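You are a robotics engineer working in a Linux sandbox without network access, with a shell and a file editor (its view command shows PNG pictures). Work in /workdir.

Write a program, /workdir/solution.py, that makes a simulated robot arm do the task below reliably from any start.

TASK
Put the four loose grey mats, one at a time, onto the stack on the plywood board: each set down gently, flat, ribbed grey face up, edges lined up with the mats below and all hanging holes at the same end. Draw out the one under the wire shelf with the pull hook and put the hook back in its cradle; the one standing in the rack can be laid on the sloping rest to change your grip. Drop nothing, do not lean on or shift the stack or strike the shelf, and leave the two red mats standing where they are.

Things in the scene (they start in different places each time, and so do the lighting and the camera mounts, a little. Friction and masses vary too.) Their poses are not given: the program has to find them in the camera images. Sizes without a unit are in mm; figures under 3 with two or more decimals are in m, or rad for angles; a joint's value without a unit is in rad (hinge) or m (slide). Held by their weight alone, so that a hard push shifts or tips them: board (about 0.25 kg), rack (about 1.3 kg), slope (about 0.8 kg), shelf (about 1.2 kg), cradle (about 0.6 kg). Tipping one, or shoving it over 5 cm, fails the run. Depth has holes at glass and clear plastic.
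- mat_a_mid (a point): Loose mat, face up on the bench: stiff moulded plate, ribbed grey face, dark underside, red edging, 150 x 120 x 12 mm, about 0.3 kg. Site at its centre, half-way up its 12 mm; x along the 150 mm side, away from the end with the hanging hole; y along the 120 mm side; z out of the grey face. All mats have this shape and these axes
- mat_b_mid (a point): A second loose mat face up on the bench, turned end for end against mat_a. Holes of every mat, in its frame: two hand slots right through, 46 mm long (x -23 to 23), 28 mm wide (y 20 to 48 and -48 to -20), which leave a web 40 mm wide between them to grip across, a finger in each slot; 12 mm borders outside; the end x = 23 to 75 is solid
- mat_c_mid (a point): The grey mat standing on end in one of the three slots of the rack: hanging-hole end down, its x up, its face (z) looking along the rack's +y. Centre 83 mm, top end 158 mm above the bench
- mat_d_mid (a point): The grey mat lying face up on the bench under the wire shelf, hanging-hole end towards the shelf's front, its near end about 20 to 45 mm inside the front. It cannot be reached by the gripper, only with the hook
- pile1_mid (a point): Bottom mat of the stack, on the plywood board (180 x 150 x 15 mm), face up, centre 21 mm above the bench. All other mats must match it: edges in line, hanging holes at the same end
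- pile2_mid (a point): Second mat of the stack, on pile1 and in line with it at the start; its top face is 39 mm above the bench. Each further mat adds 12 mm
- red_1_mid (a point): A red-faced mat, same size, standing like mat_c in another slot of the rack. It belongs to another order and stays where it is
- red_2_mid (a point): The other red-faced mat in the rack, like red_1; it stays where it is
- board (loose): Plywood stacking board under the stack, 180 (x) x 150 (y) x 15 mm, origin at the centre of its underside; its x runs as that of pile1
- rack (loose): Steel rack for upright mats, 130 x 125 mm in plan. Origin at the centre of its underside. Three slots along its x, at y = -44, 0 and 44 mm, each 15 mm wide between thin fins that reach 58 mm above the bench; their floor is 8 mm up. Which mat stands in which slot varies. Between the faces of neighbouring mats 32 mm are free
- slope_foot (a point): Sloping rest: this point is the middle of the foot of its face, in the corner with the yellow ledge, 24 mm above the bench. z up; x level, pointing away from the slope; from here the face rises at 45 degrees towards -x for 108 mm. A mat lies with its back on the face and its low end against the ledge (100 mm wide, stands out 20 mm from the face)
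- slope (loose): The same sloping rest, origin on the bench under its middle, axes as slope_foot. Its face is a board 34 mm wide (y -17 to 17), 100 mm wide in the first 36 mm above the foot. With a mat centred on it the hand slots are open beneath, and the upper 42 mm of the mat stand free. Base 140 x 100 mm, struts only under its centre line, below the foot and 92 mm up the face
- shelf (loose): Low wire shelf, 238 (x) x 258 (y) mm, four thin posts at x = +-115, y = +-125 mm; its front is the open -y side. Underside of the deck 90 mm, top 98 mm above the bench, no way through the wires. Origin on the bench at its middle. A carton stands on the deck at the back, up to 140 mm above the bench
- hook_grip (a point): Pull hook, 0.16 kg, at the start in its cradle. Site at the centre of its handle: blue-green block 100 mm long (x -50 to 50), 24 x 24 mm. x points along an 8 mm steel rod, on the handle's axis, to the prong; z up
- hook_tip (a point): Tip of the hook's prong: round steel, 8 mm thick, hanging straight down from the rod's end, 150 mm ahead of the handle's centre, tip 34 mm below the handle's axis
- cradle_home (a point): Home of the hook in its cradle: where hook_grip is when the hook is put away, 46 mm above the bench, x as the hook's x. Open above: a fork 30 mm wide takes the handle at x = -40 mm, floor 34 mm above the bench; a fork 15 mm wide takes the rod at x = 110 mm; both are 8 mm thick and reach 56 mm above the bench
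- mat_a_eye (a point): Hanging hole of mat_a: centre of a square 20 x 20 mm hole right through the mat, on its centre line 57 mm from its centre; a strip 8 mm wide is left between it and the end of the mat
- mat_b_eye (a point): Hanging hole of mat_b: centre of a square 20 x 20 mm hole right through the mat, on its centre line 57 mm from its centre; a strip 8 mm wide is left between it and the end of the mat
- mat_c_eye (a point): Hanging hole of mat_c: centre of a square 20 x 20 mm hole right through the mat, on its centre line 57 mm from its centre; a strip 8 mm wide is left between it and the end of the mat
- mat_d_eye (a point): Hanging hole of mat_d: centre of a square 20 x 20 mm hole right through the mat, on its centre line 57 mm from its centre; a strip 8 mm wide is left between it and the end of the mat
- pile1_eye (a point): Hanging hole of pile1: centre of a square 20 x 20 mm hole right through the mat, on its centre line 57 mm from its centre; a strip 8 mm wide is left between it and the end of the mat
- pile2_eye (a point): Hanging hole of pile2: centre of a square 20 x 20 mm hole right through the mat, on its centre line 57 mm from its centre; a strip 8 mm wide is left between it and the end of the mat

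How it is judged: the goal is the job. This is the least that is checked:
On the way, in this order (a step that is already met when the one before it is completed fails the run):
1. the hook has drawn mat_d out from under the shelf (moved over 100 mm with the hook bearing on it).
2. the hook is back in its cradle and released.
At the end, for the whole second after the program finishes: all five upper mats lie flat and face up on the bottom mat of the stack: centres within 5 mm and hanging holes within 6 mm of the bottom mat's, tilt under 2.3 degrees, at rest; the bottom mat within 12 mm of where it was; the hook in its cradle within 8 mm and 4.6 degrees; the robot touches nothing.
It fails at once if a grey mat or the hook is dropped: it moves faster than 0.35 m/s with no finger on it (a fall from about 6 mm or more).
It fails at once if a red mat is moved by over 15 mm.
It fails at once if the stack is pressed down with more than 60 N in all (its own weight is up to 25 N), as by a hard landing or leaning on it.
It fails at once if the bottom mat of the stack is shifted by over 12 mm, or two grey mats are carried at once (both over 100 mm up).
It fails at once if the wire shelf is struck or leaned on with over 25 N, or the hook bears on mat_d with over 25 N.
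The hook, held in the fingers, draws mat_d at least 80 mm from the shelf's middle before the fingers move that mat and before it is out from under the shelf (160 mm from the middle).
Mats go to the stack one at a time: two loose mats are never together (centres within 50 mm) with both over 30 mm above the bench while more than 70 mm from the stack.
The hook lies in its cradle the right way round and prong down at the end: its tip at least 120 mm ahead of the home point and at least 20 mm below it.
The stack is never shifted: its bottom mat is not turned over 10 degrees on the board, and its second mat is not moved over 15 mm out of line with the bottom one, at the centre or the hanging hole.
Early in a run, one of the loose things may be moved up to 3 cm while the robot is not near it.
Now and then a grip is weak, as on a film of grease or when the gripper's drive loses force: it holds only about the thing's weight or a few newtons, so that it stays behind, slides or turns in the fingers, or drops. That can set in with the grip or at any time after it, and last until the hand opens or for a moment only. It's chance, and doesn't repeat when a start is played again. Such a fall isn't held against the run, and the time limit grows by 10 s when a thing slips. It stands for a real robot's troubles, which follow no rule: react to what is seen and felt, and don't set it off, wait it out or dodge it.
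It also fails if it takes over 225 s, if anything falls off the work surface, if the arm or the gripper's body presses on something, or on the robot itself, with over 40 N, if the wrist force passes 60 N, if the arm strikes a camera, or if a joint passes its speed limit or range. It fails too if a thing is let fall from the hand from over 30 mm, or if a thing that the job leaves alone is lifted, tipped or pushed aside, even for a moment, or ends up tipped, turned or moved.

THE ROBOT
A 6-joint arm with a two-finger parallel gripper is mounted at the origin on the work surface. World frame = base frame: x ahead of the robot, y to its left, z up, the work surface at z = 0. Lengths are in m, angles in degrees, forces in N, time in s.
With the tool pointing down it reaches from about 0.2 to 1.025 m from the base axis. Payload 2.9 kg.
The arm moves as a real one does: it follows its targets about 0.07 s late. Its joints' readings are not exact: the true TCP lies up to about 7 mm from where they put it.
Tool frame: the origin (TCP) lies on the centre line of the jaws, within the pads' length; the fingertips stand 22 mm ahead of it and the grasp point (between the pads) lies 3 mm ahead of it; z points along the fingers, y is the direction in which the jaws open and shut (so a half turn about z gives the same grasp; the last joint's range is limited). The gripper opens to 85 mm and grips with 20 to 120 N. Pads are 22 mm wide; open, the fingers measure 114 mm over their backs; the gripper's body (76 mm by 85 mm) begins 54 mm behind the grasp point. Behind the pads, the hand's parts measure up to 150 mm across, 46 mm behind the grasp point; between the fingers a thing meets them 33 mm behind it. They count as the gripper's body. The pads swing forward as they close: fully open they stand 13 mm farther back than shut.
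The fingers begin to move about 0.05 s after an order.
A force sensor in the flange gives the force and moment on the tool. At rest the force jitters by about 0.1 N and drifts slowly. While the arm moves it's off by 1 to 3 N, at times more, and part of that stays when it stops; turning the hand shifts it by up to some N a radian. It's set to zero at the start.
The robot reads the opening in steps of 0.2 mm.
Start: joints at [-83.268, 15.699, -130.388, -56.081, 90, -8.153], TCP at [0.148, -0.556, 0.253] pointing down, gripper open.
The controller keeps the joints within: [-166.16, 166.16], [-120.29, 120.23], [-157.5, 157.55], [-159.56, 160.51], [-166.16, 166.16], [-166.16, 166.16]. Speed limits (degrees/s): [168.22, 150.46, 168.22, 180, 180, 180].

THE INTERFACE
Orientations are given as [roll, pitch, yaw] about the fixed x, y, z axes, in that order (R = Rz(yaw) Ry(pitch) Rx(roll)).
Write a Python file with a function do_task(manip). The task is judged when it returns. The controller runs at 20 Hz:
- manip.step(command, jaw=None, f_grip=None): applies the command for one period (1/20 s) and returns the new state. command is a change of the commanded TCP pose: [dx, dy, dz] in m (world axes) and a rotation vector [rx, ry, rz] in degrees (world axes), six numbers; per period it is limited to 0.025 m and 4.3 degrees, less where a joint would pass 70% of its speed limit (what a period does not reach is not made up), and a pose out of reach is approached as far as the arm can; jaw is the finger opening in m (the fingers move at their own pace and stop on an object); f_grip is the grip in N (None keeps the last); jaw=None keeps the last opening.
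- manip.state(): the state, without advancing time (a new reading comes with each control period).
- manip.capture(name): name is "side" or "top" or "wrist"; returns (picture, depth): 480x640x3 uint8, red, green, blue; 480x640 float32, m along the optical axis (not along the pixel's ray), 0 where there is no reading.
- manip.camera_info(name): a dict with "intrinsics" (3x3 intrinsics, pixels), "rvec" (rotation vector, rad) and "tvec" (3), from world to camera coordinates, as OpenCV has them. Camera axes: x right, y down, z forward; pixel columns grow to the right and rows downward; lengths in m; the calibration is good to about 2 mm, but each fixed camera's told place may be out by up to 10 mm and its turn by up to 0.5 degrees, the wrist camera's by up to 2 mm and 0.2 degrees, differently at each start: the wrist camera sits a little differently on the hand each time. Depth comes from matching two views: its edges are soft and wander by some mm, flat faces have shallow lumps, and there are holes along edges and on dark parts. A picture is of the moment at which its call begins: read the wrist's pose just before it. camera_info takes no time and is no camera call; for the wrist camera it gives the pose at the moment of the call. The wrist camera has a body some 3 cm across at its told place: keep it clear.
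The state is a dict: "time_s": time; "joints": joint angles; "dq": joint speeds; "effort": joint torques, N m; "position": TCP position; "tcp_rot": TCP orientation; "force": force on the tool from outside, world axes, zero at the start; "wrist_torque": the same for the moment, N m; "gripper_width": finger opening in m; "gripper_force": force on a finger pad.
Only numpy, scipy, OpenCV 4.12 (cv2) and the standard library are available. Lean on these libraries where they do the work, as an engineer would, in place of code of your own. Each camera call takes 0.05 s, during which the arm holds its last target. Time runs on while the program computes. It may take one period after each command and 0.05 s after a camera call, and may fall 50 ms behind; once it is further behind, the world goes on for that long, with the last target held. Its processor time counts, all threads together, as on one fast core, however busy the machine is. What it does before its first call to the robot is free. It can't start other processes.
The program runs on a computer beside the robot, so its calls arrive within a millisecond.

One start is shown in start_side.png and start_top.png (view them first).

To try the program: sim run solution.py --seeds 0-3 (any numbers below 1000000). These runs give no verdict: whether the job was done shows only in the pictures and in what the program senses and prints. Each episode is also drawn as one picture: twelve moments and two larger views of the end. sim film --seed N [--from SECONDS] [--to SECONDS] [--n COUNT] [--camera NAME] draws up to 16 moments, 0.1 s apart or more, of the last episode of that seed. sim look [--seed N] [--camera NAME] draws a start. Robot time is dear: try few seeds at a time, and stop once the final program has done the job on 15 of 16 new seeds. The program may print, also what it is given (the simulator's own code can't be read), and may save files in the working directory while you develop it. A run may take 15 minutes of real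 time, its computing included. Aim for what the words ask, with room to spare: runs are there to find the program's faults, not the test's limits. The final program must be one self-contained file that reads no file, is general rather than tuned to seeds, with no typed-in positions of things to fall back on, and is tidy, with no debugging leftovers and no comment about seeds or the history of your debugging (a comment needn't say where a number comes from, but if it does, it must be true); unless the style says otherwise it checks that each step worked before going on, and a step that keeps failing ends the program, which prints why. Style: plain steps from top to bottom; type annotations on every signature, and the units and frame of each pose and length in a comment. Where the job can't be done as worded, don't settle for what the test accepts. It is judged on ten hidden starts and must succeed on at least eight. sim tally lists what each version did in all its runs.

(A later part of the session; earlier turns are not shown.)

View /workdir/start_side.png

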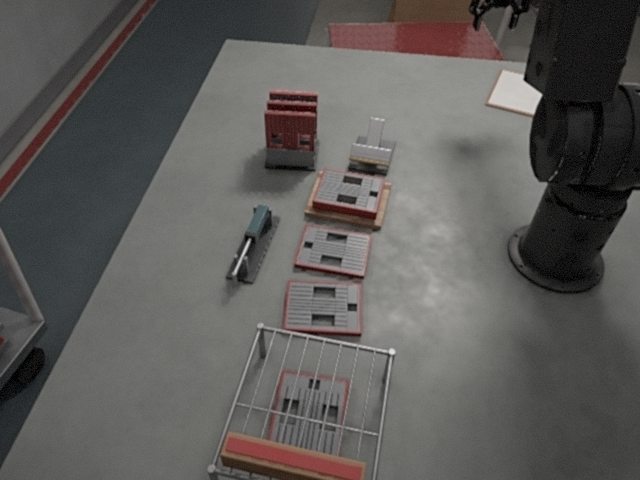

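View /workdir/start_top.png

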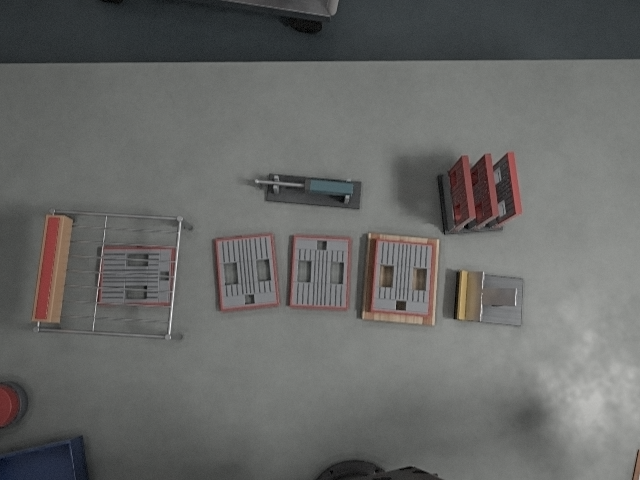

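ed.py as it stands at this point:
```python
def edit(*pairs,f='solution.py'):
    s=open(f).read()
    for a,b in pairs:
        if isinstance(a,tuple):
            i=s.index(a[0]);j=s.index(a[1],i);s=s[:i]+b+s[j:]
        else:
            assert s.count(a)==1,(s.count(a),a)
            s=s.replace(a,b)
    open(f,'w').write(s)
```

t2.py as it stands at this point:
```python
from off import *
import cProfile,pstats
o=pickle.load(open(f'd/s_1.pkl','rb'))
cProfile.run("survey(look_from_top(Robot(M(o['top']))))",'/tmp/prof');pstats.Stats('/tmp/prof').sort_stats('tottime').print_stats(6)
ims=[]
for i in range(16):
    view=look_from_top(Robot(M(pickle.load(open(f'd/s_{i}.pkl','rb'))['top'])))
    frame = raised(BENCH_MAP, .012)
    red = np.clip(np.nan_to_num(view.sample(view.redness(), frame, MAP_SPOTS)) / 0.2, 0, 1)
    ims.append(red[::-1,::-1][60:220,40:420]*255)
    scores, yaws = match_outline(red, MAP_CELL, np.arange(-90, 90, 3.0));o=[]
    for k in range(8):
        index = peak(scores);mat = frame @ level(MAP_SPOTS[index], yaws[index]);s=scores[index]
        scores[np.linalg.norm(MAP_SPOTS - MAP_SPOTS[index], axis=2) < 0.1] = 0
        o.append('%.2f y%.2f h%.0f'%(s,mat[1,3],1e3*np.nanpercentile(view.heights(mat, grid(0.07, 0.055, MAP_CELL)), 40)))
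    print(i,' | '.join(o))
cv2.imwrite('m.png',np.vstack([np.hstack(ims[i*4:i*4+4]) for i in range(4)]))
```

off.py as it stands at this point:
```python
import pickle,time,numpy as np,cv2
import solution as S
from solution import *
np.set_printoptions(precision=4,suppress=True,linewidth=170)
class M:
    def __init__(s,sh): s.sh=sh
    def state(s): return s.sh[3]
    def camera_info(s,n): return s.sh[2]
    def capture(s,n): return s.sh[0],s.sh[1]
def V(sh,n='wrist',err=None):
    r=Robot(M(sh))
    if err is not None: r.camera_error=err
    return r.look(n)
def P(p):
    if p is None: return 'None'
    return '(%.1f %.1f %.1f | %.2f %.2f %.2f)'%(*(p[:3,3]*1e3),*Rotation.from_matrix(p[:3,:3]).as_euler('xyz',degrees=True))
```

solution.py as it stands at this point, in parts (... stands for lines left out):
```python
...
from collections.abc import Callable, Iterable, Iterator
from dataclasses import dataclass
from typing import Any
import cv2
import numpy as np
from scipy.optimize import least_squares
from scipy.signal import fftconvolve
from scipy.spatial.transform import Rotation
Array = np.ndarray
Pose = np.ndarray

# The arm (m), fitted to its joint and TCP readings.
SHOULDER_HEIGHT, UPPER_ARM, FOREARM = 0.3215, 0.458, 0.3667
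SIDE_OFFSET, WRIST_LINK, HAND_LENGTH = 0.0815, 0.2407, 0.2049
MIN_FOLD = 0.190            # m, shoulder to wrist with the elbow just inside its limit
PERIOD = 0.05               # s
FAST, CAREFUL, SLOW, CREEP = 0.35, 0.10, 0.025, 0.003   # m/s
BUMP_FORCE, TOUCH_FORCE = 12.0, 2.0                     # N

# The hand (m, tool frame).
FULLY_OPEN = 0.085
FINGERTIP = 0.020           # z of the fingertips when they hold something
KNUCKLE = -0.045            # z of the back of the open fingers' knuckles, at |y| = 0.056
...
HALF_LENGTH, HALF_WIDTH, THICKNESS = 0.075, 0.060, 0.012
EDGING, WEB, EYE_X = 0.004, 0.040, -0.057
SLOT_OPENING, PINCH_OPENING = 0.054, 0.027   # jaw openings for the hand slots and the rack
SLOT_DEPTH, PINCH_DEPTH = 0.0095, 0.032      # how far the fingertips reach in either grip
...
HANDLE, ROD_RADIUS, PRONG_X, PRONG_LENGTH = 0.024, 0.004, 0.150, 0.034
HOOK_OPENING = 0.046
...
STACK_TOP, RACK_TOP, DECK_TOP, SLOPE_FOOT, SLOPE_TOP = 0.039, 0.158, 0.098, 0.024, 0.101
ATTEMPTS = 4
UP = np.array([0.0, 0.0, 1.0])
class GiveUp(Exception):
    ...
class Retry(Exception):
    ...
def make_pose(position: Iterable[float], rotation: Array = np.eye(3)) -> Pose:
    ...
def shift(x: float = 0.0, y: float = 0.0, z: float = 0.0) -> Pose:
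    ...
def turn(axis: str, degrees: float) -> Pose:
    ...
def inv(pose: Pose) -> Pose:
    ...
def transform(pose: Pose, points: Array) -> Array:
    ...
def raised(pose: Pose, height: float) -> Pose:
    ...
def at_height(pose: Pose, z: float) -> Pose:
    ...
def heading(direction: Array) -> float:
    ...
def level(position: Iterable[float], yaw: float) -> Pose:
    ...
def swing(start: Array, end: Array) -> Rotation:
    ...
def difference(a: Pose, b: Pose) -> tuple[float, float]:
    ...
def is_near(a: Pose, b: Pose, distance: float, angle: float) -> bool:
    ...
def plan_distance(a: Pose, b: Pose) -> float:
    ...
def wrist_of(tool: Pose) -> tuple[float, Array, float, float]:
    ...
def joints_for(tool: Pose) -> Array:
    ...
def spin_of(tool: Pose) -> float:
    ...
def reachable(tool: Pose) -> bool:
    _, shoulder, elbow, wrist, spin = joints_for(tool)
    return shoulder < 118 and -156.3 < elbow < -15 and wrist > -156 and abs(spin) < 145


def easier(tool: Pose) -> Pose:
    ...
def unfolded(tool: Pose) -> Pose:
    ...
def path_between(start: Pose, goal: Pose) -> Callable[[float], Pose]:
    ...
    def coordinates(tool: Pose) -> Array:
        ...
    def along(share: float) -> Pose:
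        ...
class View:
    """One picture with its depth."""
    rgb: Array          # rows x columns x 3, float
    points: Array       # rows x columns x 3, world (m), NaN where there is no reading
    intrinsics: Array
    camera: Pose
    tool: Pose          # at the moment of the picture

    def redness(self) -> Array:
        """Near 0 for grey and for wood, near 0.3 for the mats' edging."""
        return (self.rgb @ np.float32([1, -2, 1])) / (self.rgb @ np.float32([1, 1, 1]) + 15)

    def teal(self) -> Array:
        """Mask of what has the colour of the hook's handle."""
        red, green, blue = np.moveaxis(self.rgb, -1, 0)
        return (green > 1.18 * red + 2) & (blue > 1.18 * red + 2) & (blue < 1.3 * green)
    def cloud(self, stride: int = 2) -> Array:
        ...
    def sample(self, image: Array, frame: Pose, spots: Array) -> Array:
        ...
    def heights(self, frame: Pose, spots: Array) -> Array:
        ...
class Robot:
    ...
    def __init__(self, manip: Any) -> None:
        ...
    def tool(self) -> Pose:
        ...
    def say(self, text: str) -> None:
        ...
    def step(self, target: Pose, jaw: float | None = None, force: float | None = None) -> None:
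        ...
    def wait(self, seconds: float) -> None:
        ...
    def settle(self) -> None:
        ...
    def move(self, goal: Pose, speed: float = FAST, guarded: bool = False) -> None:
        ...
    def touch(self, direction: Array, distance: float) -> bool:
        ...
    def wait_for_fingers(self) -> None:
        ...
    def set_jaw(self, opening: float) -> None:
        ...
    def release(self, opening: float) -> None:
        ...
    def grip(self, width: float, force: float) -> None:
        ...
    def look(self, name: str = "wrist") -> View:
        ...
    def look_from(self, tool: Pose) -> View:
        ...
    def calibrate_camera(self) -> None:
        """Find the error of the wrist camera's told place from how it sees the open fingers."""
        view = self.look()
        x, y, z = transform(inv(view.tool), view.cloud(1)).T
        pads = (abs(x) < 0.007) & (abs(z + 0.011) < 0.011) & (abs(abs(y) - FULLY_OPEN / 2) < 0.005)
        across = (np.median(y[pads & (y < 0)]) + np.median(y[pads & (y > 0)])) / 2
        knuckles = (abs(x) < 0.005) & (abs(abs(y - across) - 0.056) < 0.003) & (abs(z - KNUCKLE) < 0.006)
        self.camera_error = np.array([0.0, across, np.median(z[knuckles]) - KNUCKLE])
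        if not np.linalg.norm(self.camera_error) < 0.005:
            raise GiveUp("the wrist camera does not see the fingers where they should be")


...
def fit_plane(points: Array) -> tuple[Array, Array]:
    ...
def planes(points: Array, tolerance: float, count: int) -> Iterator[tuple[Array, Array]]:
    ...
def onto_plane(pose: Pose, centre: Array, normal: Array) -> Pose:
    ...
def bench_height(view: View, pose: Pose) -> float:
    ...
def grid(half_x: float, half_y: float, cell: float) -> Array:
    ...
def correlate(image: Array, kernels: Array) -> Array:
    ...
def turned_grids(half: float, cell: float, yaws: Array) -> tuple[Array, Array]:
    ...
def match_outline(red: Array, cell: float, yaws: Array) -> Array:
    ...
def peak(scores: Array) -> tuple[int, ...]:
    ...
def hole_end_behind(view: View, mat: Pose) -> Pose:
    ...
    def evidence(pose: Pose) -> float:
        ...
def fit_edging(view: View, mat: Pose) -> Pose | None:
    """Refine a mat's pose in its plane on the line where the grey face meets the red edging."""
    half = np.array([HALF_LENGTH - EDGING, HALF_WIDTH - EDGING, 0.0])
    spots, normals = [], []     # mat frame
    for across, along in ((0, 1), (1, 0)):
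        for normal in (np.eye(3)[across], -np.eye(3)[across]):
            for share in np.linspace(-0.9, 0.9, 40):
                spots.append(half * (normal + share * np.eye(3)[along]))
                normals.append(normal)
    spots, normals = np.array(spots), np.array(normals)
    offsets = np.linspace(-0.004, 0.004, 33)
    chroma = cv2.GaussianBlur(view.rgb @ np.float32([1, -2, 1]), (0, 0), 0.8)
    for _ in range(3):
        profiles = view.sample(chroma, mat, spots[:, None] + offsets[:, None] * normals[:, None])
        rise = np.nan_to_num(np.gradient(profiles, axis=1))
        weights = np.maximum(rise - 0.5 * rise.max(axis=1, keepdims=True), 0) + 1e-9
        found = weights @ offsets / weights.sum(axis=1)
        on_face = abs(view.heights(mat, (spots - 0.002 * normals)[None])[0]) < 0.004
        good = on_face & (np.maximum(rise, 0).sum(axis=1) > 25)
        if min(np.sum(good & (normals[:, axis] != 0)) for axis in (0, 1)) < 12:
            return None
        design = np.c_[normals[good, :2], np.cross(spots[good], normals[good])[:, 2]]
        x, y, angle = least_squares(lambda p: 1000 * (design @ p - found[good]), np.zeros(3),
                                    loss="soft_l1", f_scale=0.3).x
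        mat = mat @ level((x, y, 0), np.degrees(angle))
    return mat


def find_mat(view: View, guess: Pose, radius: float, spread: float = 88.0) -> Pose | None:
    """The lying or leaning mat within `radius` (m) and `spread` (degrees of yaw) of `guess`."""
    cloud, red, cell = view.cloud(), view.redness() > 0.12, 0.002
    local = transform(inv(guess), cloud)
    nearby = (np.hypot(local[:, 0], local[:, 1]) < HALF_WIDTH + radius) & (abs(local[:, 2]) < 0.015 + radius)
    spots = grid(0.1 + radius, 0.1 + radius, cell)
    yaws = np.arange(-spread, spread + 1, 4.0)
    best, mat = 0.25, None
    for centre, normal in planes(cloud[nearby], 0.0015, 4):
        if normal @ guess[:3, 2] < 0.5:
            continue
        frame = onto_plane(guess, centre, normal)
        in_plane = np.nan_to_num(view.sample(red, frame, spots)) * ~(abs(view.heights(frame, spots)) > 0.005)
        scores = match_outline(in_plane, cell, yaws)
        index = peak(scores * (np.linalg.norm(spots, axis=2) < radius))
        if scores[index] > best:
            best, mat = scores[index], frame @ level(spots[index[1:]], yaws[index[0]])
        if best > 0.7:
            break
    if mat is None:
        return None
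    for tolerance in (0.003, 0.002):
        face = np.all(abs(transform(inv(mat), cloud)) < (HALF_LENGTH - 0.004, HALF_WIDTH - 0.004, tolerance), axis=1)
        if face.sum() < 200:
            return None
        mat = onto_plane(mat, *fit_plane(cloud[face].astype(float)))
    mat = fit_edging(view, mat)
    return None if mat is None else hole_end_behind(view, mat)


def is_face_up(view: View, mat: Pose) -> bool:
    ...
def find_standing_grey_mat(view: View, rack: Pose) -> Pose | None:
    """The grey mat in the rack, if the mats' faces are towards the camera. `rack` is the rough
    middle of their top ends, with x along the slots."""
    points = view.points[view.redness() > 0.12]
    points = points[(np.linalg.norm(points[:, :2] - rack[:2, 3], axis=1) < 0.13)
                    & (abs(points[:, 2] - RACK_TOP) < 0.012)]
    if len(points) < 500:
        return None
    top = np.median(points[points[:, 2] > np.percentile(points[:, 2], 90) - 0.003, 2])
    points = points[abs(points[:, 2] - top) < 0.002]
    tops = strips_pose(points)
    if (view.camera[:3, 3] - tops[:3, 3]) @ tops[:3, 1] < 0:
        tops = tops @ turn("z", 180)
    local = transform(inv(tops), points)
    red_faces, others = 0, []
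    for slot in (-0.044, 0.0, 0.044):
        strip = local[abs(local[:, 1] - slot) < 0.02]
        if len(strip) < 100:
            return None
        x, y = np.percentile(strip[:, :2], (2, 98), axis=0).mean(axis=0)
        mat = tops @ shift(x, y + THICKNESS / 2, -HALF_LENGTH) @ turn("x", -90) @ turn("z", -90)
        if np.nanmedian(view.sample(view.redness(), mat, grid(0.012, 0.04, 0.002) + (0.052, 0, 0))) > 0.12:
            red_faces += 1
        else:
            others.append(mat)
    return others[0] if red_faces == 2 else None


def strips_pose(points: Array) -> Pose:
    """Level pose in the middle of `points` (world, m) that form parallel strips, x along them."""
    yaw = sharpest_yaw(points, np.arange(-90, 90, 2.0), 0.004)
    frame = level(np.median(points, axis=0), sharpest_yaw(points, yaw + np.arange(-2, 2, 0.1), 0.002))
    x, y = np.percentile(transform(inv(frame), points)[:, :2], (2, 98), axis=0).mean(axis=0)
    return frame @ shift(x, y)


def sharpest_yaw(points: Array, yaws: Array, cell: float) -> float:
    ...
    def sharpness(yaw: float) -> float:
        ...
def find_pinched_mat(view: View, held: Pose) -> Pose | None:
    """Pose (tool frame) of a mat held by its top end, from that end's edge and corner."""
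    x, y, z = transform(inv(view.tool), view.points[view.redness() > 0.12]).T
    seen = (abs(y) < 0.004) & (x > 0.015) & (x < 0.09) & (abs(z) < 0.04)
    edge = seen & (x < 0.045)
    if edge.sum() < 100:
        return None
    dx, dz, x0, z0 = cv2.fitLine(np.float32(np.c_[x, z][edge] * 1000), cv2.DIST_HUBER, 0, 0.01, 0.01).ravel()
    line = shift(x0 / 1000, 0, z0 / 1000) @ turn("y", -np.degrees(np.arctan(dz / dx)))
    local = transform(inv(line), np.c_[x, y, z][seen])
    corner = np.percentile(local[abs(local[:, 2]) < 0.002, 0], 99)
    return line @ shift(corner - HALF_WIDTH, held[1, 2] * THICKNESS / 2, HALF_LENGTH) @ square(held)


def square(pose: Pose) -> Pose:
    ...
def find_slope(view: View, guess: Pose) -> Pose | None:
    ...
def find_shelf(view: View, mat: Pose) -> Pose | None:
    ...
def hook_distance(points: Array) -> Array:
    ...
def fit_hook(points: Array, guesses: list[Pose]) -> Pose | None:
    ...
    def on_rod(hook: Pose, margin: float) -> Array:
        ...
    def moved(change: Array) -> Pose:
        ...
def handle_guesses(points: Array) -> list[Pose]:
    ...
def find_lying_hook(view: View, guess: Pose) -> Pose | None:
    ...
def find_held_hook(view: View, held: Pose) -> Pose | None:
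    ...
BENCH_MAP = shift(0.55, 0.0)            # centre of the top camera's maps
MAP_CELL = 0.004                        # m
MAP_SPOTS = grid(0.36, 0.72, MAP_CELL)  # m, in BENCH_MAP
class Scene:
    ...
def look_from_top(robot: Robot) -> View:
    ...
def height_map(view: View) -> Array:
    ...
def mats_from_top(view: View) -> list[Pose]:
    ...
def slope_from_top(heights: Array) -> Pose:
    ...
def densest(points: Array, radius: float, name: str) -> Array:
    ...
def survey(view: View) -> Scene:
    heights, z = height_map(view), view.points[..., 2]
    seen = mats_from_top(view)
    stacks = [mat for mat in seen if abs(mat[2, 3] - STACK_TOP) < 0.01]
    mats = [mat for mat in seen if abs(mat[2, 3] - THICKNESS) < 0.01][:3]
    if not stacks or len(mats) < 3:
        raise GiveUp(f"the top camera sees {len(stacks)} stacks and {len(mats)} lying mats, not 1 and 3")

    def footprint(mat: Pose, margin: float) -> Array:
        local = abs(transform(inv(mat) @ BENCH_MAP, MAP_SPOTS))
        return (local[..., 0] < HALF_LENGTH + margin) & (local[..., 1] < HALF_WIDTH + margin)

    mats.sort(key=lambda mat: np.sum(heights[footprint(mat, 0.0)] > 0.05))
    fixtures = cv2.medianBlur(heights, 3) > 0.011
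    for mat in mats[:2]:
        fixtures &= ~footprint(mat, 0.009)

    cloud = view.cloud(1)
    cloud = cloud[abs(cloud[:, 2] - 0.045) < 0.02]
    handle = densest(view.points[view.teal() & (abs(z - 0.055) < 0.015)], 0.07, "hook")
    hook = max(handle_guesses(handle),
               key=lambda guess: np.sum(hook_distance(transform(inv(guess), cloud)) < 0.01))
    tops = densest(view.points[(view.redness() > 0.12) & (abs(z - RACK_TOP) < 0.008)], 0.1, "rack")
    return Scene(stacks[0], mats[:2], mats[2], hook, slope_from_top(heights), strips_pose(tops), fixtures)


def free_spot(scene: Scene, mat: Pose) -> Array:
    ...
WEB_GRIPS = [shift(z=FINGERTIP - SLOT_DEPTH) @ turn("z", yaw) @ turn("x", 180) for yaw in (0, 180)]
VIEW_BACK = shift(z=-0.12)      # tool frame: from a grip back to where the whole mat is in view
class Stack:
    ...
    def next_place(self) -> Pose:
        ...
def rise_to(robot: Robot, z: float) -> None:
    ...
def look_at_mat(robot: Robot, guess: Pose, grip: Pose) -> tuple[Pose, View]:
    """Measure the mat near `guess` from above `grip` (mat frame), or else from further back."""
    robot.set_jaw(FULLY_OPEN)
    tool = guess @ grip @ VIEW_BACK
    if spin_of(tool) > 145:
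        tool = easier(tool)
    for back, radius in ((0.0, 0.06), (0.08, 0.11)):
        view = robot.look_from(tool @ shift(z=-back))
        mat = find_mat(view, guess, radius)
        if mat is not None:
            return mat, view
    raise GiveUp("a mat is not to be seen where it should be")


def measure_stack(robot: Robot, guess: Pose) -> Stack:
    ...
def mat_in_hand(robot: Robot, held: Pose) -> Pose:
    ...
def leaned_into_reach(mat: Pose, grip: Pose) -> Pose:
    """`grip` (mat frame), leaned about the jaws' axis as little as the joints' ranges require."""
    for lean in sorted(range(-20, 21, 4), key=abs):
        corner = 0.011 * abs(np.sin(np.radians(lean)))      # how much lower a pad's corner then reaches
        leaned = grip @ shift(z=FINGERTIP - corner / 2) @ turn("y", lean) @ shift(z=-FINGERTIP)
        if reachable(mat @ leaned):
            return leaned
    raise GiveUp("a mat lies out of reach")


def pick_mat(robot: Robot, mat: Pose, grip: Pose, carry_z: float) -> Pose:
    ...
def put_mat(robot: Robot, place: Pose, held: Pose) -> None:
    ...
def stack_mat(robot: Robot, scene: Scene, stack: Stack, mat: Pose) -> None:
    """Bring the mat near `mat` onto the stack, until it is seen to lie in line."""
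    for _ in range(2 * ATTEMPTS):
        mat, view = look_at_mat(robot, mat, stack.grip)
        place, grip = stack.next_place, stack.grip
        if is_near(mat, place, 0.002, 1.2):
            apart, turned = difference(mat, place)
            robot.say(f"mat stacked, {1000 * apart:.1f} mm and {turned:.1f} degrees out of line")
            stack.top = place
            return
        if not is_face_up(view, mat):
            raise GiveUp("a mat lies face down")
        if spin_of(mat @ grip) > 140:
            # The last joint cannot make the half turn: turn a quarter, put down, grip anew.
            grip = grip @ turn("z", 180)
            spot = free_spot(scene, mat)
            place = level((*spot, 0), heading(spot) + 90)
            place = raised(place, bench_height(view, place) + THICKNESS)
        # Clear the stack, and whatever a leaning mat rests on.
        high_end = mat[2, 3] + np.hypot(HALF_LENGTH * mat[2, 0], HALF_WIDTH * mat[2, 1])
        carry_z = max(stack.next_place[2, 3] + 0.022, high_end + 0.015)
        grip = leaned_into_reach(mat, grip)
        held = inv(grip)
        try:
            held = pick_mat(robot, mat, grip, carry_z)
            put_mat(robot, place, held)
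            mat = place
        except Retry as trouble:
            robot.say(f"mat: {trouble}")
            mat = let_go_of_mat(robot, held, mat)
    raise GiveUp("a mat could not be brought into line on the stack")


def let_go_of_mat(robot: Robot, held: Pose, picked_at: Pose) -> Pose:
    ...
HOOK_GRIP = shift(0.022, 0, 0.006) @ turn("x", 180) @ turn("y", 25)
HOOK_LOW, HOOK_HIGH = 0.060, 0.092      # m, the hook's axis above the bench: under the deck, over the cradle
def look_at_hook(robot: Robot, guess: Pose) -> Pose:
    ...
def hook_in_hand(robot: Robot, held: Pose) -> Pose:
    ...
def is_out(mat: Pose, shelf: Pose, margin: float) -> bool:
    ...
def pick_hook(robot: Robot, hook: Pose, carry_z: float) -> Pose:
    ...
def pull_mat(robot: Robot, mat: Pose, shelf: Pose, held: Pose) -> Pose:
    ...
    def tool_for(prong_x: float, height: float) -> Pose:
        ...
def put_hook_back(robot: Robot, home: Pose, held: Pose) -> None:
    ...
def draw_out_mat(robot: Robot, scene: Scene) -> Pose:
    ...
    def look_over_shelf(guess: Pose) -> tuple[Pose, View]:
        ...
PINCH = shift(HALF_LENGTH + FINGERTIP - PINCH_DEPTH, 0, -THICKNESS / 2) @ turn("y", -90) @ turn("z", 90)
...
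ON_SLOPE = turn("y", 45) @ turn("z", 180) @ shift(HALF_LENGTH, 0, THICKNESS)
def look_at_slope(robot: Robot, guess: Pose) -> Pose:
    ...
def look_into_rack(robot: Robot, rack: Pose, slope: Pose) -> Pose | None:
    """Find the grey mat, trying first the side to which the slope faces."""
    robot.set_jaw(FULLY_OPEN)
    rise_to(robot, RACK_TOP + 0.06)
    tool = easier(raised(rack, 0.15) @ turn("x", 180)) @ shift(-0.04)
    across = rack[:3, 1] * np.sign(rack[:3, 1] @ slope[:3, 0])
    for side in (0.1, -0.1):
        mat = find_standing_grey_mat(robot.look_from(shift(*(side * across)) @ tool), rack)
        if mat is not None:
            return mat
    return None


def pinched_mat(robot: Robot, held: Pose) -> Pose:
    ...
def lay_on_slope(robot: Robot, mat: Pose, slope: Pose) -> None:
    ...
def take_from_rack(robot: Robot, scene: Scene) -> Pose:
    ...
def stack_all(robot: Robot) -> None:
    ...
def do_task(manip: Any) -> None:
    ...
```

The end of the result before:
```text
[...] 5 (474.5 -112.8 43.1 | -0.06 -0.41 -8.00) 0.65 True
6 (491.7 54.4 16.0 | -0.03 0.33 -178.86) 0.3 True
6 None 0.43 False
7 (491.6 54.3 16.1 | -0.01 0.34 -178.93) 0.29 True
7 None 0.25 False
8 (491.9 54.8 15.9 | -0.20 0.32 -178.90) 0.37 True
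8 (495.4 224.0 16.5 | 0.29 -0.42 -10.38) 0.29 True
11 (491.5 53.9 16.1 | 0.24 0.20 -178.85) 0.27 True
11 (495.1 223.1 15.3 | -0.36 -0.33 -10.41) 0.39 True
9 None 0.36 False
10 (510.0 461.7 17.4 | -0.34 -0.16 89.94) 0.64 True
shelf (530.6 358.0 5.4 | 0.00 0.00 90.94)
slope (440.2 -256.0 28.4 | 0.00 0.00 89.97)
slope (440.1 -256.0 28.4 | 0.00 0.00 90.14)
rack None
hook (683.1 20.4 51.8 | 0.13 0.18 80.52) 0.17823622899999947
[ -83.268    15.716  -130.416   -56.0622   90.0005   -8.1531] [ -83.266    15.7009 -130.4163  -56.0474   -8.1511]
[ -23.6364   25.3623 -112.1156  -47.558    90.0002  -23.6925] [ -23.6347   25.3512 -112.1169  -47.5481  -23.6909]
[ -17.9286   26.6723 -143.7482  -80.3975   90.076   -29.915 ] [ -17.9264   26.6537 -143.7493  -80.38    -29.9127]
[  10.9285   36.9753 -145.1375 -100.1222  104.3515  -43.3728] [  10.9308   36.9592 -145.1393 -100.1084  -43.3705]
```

```bash
cd /workdir; cat > e.py <<'E'
from ed import edit
edit(('''    tool = guess @ grip @ VIEW_BACK
    if spin_of(tool) > 145:
        tool = easier(tool)
''','''    if spin_of(guess @ grip) > MAX_SPIN:
        grip = grip @ turn("z", 180)
    tool = guess @ leaned_into_reach(guess, grip) @ VIEW_BACK
'''),
("if spin_of(mat @ grip) > 140:","if spin_of(mat @ grip) > MAX_SPIN:"),
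("abs(spin) < 145","abs(spin) < 160"),
("PERIOD = 0.05 ","MAX_SPIN = 140.0            # degrees, the most that is asked of the last joint\nPERIOD = 0.05 "),
("if reachable(mat @ leaned):","if reachable(mat @ leaned) and reachable(unfolded(mat @ leaned @ VIEW_BACK)):"),
("-156.3 < elbow","-156.8 < elbow"),
)
E
python3 e.py
cat > devtail.py <<'E'

import pickle as _pk, time as _t, traceback as _tb
def _P(p):
    if p is None: return 'None'
    return '(%.1f %.1f %.1f | %.2f %.2f %.2f)'%(*(p[:3,3]*1e3),*Rotation.from_matrix(p[:3,:3]).as_euler('xyz',degrees=True))
class _W:
    def __init__(s,m): s.m=m;s.log=[];s.shots=[];s.key=None;s.ev=[]
    def state(s): return s.m.state()
    def camera_info(s,n): s.ci=s.m.camera_info(n);s.st=s.m.state();return s.ci
    def capture(s,n):
        im,d=s.m.capture(n);s.shots.append((im,d,s.ci,s.st))
        if s.key is None:
            s.key=int(abs(np.ravel(s.ci['tvec'])[0])*1e7);print('KEY',s.key)
        return im,d
    def step(s,c,jaw=None,f_grip=None):
        st=s.m.step(s.fault(c,jaw,f_grip) if False else c,jaw=jaw,f_grip=f_grip);s.log.append((st,np.array(c),jaw));return st
_w=None
def _wrap(name,g=None):
    f=globals()[name]
    def w(*a,**k):
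        t=_t.process_time();r=f(*a,**k)
        if _V: print('   %.1f #%d %s %s %.2fs'%(_w.m.state()['time_s'],len(_w.shots)-1,name,_P(r[0] if isinstance(r,tuple) else r),_t.process_time()-t))
        return r
    globals()[name]=w
_V=True
for _n in 'look_at_mat mat_in_hand find_shelf find_lying_hook find_held_hook find_slope find_standing_grey_mat find_pinched_mat'.split(): _wrap(_n)
_touch=Robot.touch
def _tt(self,d,dist,*a,**k):
    p=self.tool[:3,3];n=len(_w.log);f0=self.state['force'];r=_touch(self,d,dist,*a,**k)
    print('   %.1f touch %s after %.1f mm, peak %.1f N, err %s'%(self.state['time_s'],r,(self.tool[:3,3]-p)@d*1e3,max(np.linalg.norm(l[0]['force']-f0) for l in _w.log[n:]),((self.tool-self.target)[:3,3]*1e3).round(1)));return r
Robot.touch=_tt
_do=do_task
def do_task(manip):
    global _w
    _w=_W(manip)
    try: _do(_w)
    except Exception: print(_tb.format_exc())
    finally: _pk.dump((_w.log,_w.shots),open('d/r_%d.pkl'%_w.key,'wb'))
E
cat > go.sh <<'E'
#!/bin/bash
cat solution.py devtail.py $2 > dev.py
sim run dev.py --seeds $1 > out.txt 2>&1
awk '/^seed [0-9]+:/{s=$2;sub(":","",s)} /KEY/{print "mv d/r_"$2".pkl d/run_"s".pkl"}' out.txt | sh
cat out.txt
E
chmod +x go.sh; time ./go.sh 0
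```

```text
seed 0: stopped at 94.87 s: the program stopped with an error, or used up its computing time (94.87 s, 2.38 s of it while the program computed)
  peaks (forces smoothed over 0.04 s; joint_speed as a share of its limit): {'wrist_N': 8.9, 'joint_speed': 0.41}
  printed:
    Traceback (most recent call last):
      File "/workdir/dev.py", line 1216, in do_task
        finally: _pk.dump((_w.log,_w.shots),open('d/r_%d.pkl'%_w.key,'wb'))
                 ~~~~~~~~^^^^^^^^^^^^^^^^^^^^^^^^^^^^^^^^^^^^^^^^^^^^^^^^^^
    OSError: [Errno 27] File too large
    KEY 42873
       4.1 #2 look_at_mat (474.5 -112.7 43.1 | -0.08 -0.44 -8.00) 1.37s
       4.8 #3 look_at_mat (474.5 -112.7 43.0 | -0.05 -0.43 -8.03) 0.57s
       7.0 #4 look_at_mat (495.4 224.1 16.4 | 0.27 -0.46 -10.38) 1.22s
       11.0 #5 mat_in_hand (-0.0 -0.1 11.0 | 179.98 -0.07 -0.00) 0.12s
       13.8 #6 mat_in_hand (-0.0 -0.1 11.0 | 179.97 -0.08 0.01) 0.19s
       15.9 touch True after 2.3 mm, peak 9.9 N, err [ 0.2 -0.   0.4]
       17.8 #7 look_at_mat (474.5 -112.5 55.1 | -0.05 -0.38 -7.97) 0.71s
      17.6 s  mat stacked, 0.2 mm and 0.1 degrees out of line
       19.2 #8 look_at_mat (491.6 54.5 16.0 | -0.02 0.32 -178.86) 0.67s
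       23.4 #9 mat_in_hand (0.0 -0.1 11.1 | 179.98 0.04 -179.99) 0.15s
       26.2 #10 mat_in_hand (0.1 -0.0 11.1 | 179.97 0.05 -179.98) 0.14s
       28.1 touch True after 1.9 mm, peak 4.5 N, err [ 0.  -0.2  0.3]
       33.0 #11 look_at_mat (509.5 127.1 16.3 | -0.26 0.19 104.05) 0.81s
       37.2 #12 mat_in_hand (1.1 -0.2 11.0 | 179.99 -0.08 -0.02) 0.18s
       40.6 #13 mat_in_hand (1.1 -0.2 11.0 | 179.99 -0.09 -0.01) 0.10s
       42.7 touch True after 2.3 mm, peak 9.8 N, err [ 0.3 -0.7  0.4]
       44.6 #14 look_at_mat (474.5 -113.2 67.1 | -0.06 -0.39 -8.04) 0.73s
      44.4 s  mat stacked, 0.6 mm and 0.0 degrees out of line
       47.8 #15 find_shelf (514.9 357.7 5.3 | 0.00 0.00 90.93) 0.06s
       50.1 #16 find_lying_hook (682.0 17.9 51.7 | -0.68 0.21 80.52) 0.42s
       54.9 #17 find_held_hook (-24.5 0.1 -4.3 | -179.47 -25.10 -0.42) 0.17s
       57.8 #18 find_held_hook (-24.3 -0.2 -4.3 | -179.23 -25.12 -0.23) 0.16s
       59.4 #19 find_held_hook (-24.6 -0.5 -4.5 | -179.87 -25.10 0.08) 0.25s
       67.8 #20 find_held_hook (-24.4 0.0 -4.3 | -179.39 -25.07 -0.31) 0.24s
       69.8 #21 find_held_hook (-24.2 0.2 -4.3 | -179.78 -25.12 -0.38) 0.24s
       71.4 #22 find_held_hook (-24.4 -0.2 -4.3 | -179.83 -25.10 -0.17) 0.22s
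       74.6 touch True after 3.5 mm, peak 6.8 N, err [-0.  -0.3  0.3]
       76.6 #23 find_lying_hook (682.0 19.2 51.7 | -0.16 0.22 80.54) 0.28s
      78.0 s  mat drawn out, hook back in its cradle
       79.6 #25 look_at_mat (512.0 258.6 16.7 | -0.32 -0.06 90.10) 0.64s
       83.2 #26 mat_in_hand (0.6 -0.2 11.0 | -179.95 -0.07 -0.00) 0.13s
       86.4 #27 mat_in_hand (0.5 -0.1 11.0 | -179.95 -0.08 0.02) 0.16s
       88.5 touch True after 2.3 mm, peak 9.4 N, err [ 0.5 -0.5  0.5]
       90.3 #28 look_at_mat (474.5 -113.0 79.2 | -0.11 -0.43 -8.02) 0.49s
      90.2 s  mat stacked, 0.5 mm and 0.1 degrees out of line
       91.7 #29 find_slope (440.0 -255.9 28.3 | 0.00 0.00 90.10) 0.07s
       93.5 #30 find_standing_grey_mat None 0.04s
       94.9 #31 find_standing_grey_mat None 0.04s
      94.8 s  stopped: the grey mat is not to be seen in the rack
seed 0 drawn, picture: /workdir/pics/film_32_0.png
1 run

real	4m2.032s
user	0m0.102s
sys	0m0.046s
```

```bash
cd /workdir; rm -f d/r_* d/run_*; ulimit -f; df -h . | tail -1; cat > t2.py <<'E'
from off import *
log,sh=pickle.load(open('d/p1.pkl','rb'))
sc=survey(look_from_top(Robot(M(pickle.load(open('d/s_0.pkl','rb'))['top']))));rack=sc.rack
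view=V(sh[2])
points = view.points[view.redness() > 0.12]
points = points[(np.linalg.norm(points[:, :2] - rack[:2, 3], axis=1) < 0.13)& (abs(points[:, 2] - RACK_TOP) < 0.012)]
top = np.median(points[points[:, 2] > np.percentile(points[:, 2], 90) - 0.003, 2]);print(top)
points = points[abs(points[:, 2] - top) < 0.002]
tops=strips_pose(points);print(P(tops));l=transform(inv(tops),points);print(np.histogram(l[:,1],np.arange(-.06,.06,.004))[0])
print(turn("x", -90) @ turn("z", -90));print(PINCH,ON_SLOPE)
E
python3 t2.py
```

View /workdir/pics/film_32_0.png

```text
unlimited
/dev/vda        252G  2.2G   80G   3% /
0.16424698
(635.5 -282.3 164.2 | 0.00 0.00 2.90)
[   0    0  438 1197 1202  878    0    0    0    0    0    0    0  306  796  780  370    0    1    0    0    0    0    0  379 1327 1287  511    0]
[[ 0.  1.  0.  0.]
 [-0.  0.  1.  0.]
 [ 1. -0.  0.  0.]
 [ 0.  0.  0.  1.]]
[[ 0.    -0.    -1.     0.063]
 [ 1.     0.     0.     0.   ]
 [ 0.    -1.     0.    -0.006]
 [ 0.     0.     0.     1.   ]] [[-0.7071 -0.      0.7071 -0.0445]
 [ 0.     -1.      0.      0.    ]
 [ 0.7071  0.      0.7071  0.0615]
 [ 0.      0.      0.      1.    ]]
```

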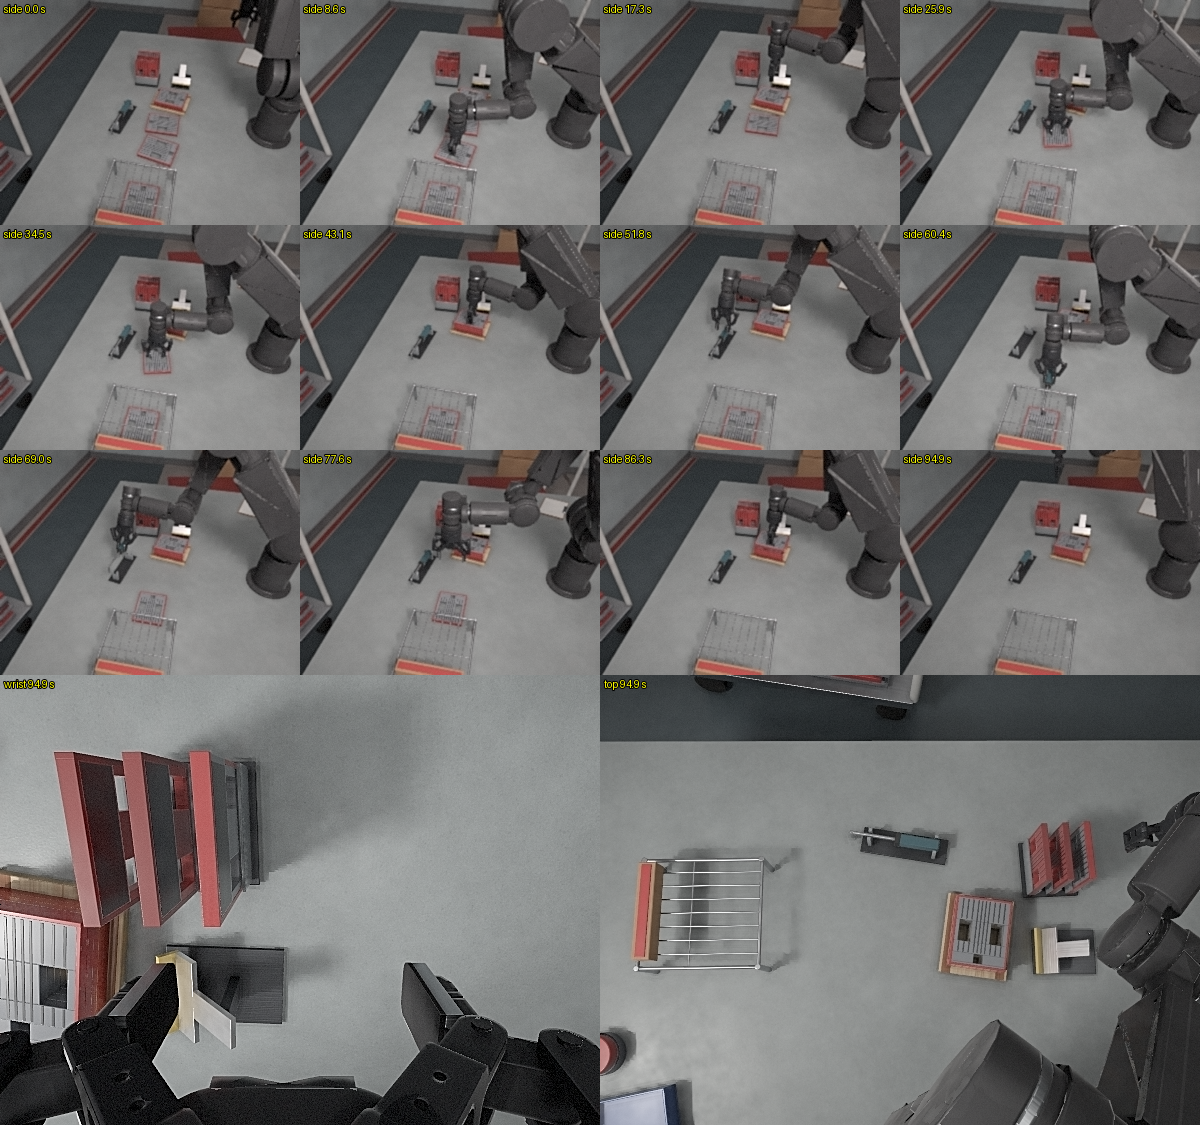

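```bash
cd /workdir; cat >> t2.py <<'E'
local=l
for slot in (-0.044, 0.0, 0.044):
    strip = local[abs(local[:, 1] - slot) < 0.02]
    x, y = np.percentile(strip[:, :2], (2, 98), axis=0).mean(axis=0)
    mat = tops @ shift(x, y + THICKNESS / 2, -HALF_LENGTH) @ turn("x", -90) @ turn("z", -90)
    g=grid(0.012, 0.04, 0.002) + (0.052, 0, 0)
    print(P(mat),np.nanpercentile(view.sample(view.redness(), mat, g),(10,50,90)),np.nanmedian(view.sample(view.rgb, mat, g),axis=(0,1)))
cv2.imwrite('m.png',cv2.resize(sh[2][0][130:420,300:590,::-1],None,fx=3,fy=3))
E
python3 t2.py | tail -3
```

View /workdir/m.png

```text
(642.0 -319.7 89.2 | -87.10 -90.00 0.00) [0.0077 0.0171 0.0453] [83.0391 80.2695 82.2695]
(658.7 -274.9 89.2 | -87.10 -90.00 0.00) [0.0711 0.1759 0.2282] [107.4805  65.6738  65.125 ]
(630.1 -232.4 89.2 | -87.10 -90.00 0.00) [0.0637 0.0764 0.0945] [176.3037 141.5781 140.8164]
<sys>:0: UserWarning: Gimbal lock detected. Setting third angle to zero since it is not possible to uniquely determine all angles.
```

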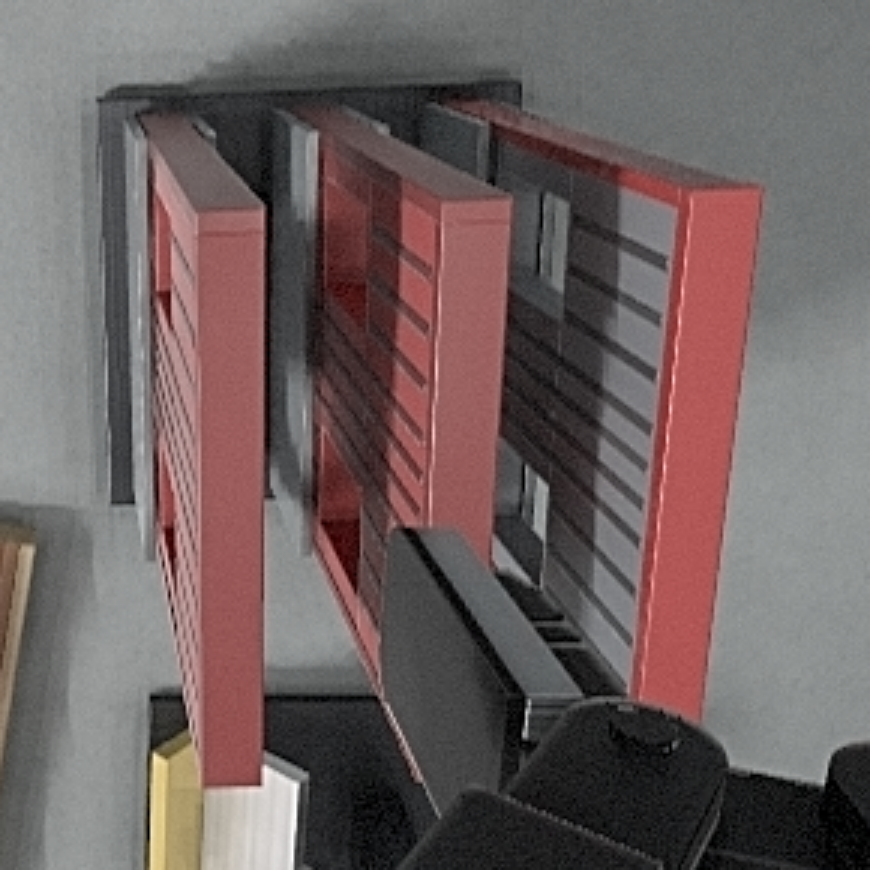

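```bash
cd /workdir; cat > e.py <<'E'
from ed import edit
edit(('''    points = view.points[view.redness() > 0.12]
    points = points[(np.linalg.norm(points[:, :2] - rack[:2, 3], axis=1) < 0.13)
                    & (abs(points[:, 2] - RACK_TOP) < 0.012)]''','''    points = view.cloud(1)
    points = points[(np.linalg.norm(points[:, :2] - rack[:2, 3], axis=1) < 0.13)
                    & (abs(points[:, 2] - RACK_TOP) < 0.015)]'''),
("    red_faces, others = 0, []\n","    faces = []\n"),
(("        if np.nanmedian(view.sample(view.redness(), mat","\n\n\ndef strips"),'''        chroma = view.sample(view.chroma(), mat, grid(0.012, 0.04, 0.002) + (0.054, 0, 0))
        faces.append((np.nanpercentile(chroma, 60), mat))
    (greyest, mat), (next_greyest, _), _ = sorted(faces, key=lambda face: face[0])
    return mat if next_greyest > max(18, 2 * greyest) else None'''),
('''    def redness(self) -> Array:
        """Near 0 for grey and for wood, near 0.3 for the mats' edging."""
        return (self.rgb @ np.float32([1, -2, 1])) / (self.rgb @ np.float32([1, 1, 1]) + 15)''','''    def chroma(self) -> Array:
        """Red against green in grey levels: near 0 for grey things and for wood."""
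        return cv2.transform(self.rgb, np.float32([[1, -2, 1]]))

    def redness(self) -> Array:
        """Chroma over brightness: up to 0.3 for the mats' edging, less where it shines."""
        return self.chroma() / cv2.transform(self.rgb, np.float32([[1, 1, 1, 15]]))'''),
("view.rgb @ np.float32([1, -2, 1]), (0, 0)","view.chroma(), (0, 0)"),
("view.cloud(), view.redness() > 0.12, 0.002","view.cloud(), np.clip((view.redness() - 0.04) / 0.06, 0, 1), 0.002"),
("view.points[view.redness() > 0.12]).T","view.cloud(1)).T"),
("(view.redness() > 0.12) & (abs(z - RACK_TOP)","(view.redness() > 0.05) & (abs(z - RACK_TOP)"),
("for side in (0.1, -0.1):","for side in (0.13, 0.17, -0.13):"),
("raised(rack, 0.15) @ turn(\"x\", 180)) @ shift(-0.04)","raised(rack, 0.14) @ turn(\"x\", 180)) @ shift(-0.055)"),
)
edit(("    finally: _pk.dump((_w.log,_w.shots),open('d/r_%d.pkl'%_w.key,'wb'))","""    finally:
        import os;D='d/r_%d'%_w.key;os.makedirs(D,exist_ok=True)
        _pk.dump(_w.log,open(D+'/log.pkl','wb'))
        for i,s in enumerate(_w.shots): _pk.dump(s,open(D+'/%d.pkl'%i,'wb'))"""),f='devtail.py')
E
python3 e.py; sed -i 's|print "mv d/r_"$2".pkl d/run_"s".pkl"|print "rm -rf d/run_"s"; mv d/r_"$2" d/run_"s|' go.sh
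cat > only_c.py <<'E'
def stack_all(robot):
    robot.calibrate_camera()
    scene = survey(look_from_top(robot))
    robot.move(at_height(easier(scene.stack @ WEB_GRIPS[0]), robot.target[2, 3]))
    stack = measure_stack(robot, scene.stack)
    stack_mat(robot, scene, stack, take_from_rack(robot, scene))
E
time ./go.sh 5 only_c.py
```

```text
seed 5: ran (41.73 s, 0.57 s of it while the program computed)
  peaks (forces smoothed over 0.04 s; joint_speed as a share of its limit): {'wrist_N': 10.37, 'joint_speed': 0.4}
  printed:
    /workdir/dev.py:1098: UserWarning: Gimbal lock detected. Setting third angle to zero since it is not possible to uniquely determine all angles.
      mat = find_standing_grey_mat(robot.look_from(shift(*(side * across)) @ tool), rack)
    KEY 42858
       4.0 #2 look_at_mat (485.8 -99.9 43.8 | -0.23 -0.46 -3.54) 0.65s
       4.7 #3 look_at_mat (485.8 -99.8 43.9 | -0.20 -0.51 -3.57) 0.69s
       6.6 #4 find_slope (430.1 -272.9 29.4 | 0.00 0.00 94.83) 0.09s
       8.4 #5 find_standing_grey_mat (622.4 -213.6 90.0 | -84.70 -90.00 0.00) 0.06s
       13.2 #6 find_pinched_mat (-0.4 -6.0 64.2 | -90.00 89.74 -180.00) 0.07s
       17.5 #7 find_pinched_mat (-0.4 -6.0 64.2 | -90.00 89.63 -180.00) 0.16s
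       20.7 touch True after 5.5 mm, peak 2.4 N, err [-0.3 -0.2 -0.2]
       22.2 touch True after 2.5 mm, peak 4.0 N, err [0.7 0.8 0.1]
       28.0 #8 look_at_mat (433.0 -314.6 92.1 | 0.60 -45.47 -85.46) 0.65s
       32.1 #9 mat_in_hand (-1.4 -0.1 11.9 | -179.95 3.97 0.10) 0.12s
       35.6 #10 mat_in_hand (-1.3 -0.1 11.9 | -179.94 3.99 0.08) 0.21s
       38.4 touch True after 3.0 mm, peak 10.2 N, err [ 0.2 -0.3  0.4]
       40.4 #11 look_at_mat (486.1 -100.4 56.0 | -0.19 -0.56 -3.45) 0.76s
      40.2 s  mat stacked, 0.8 mm and 0.1 degrees out of line
      40.2 s  all four mats are on the stack
seed 5 drawn, picture: /workdir/pics/film_33_5.png
1 run

real	1m47.860s
user	0m0.106s
sys	0m0.027s
```

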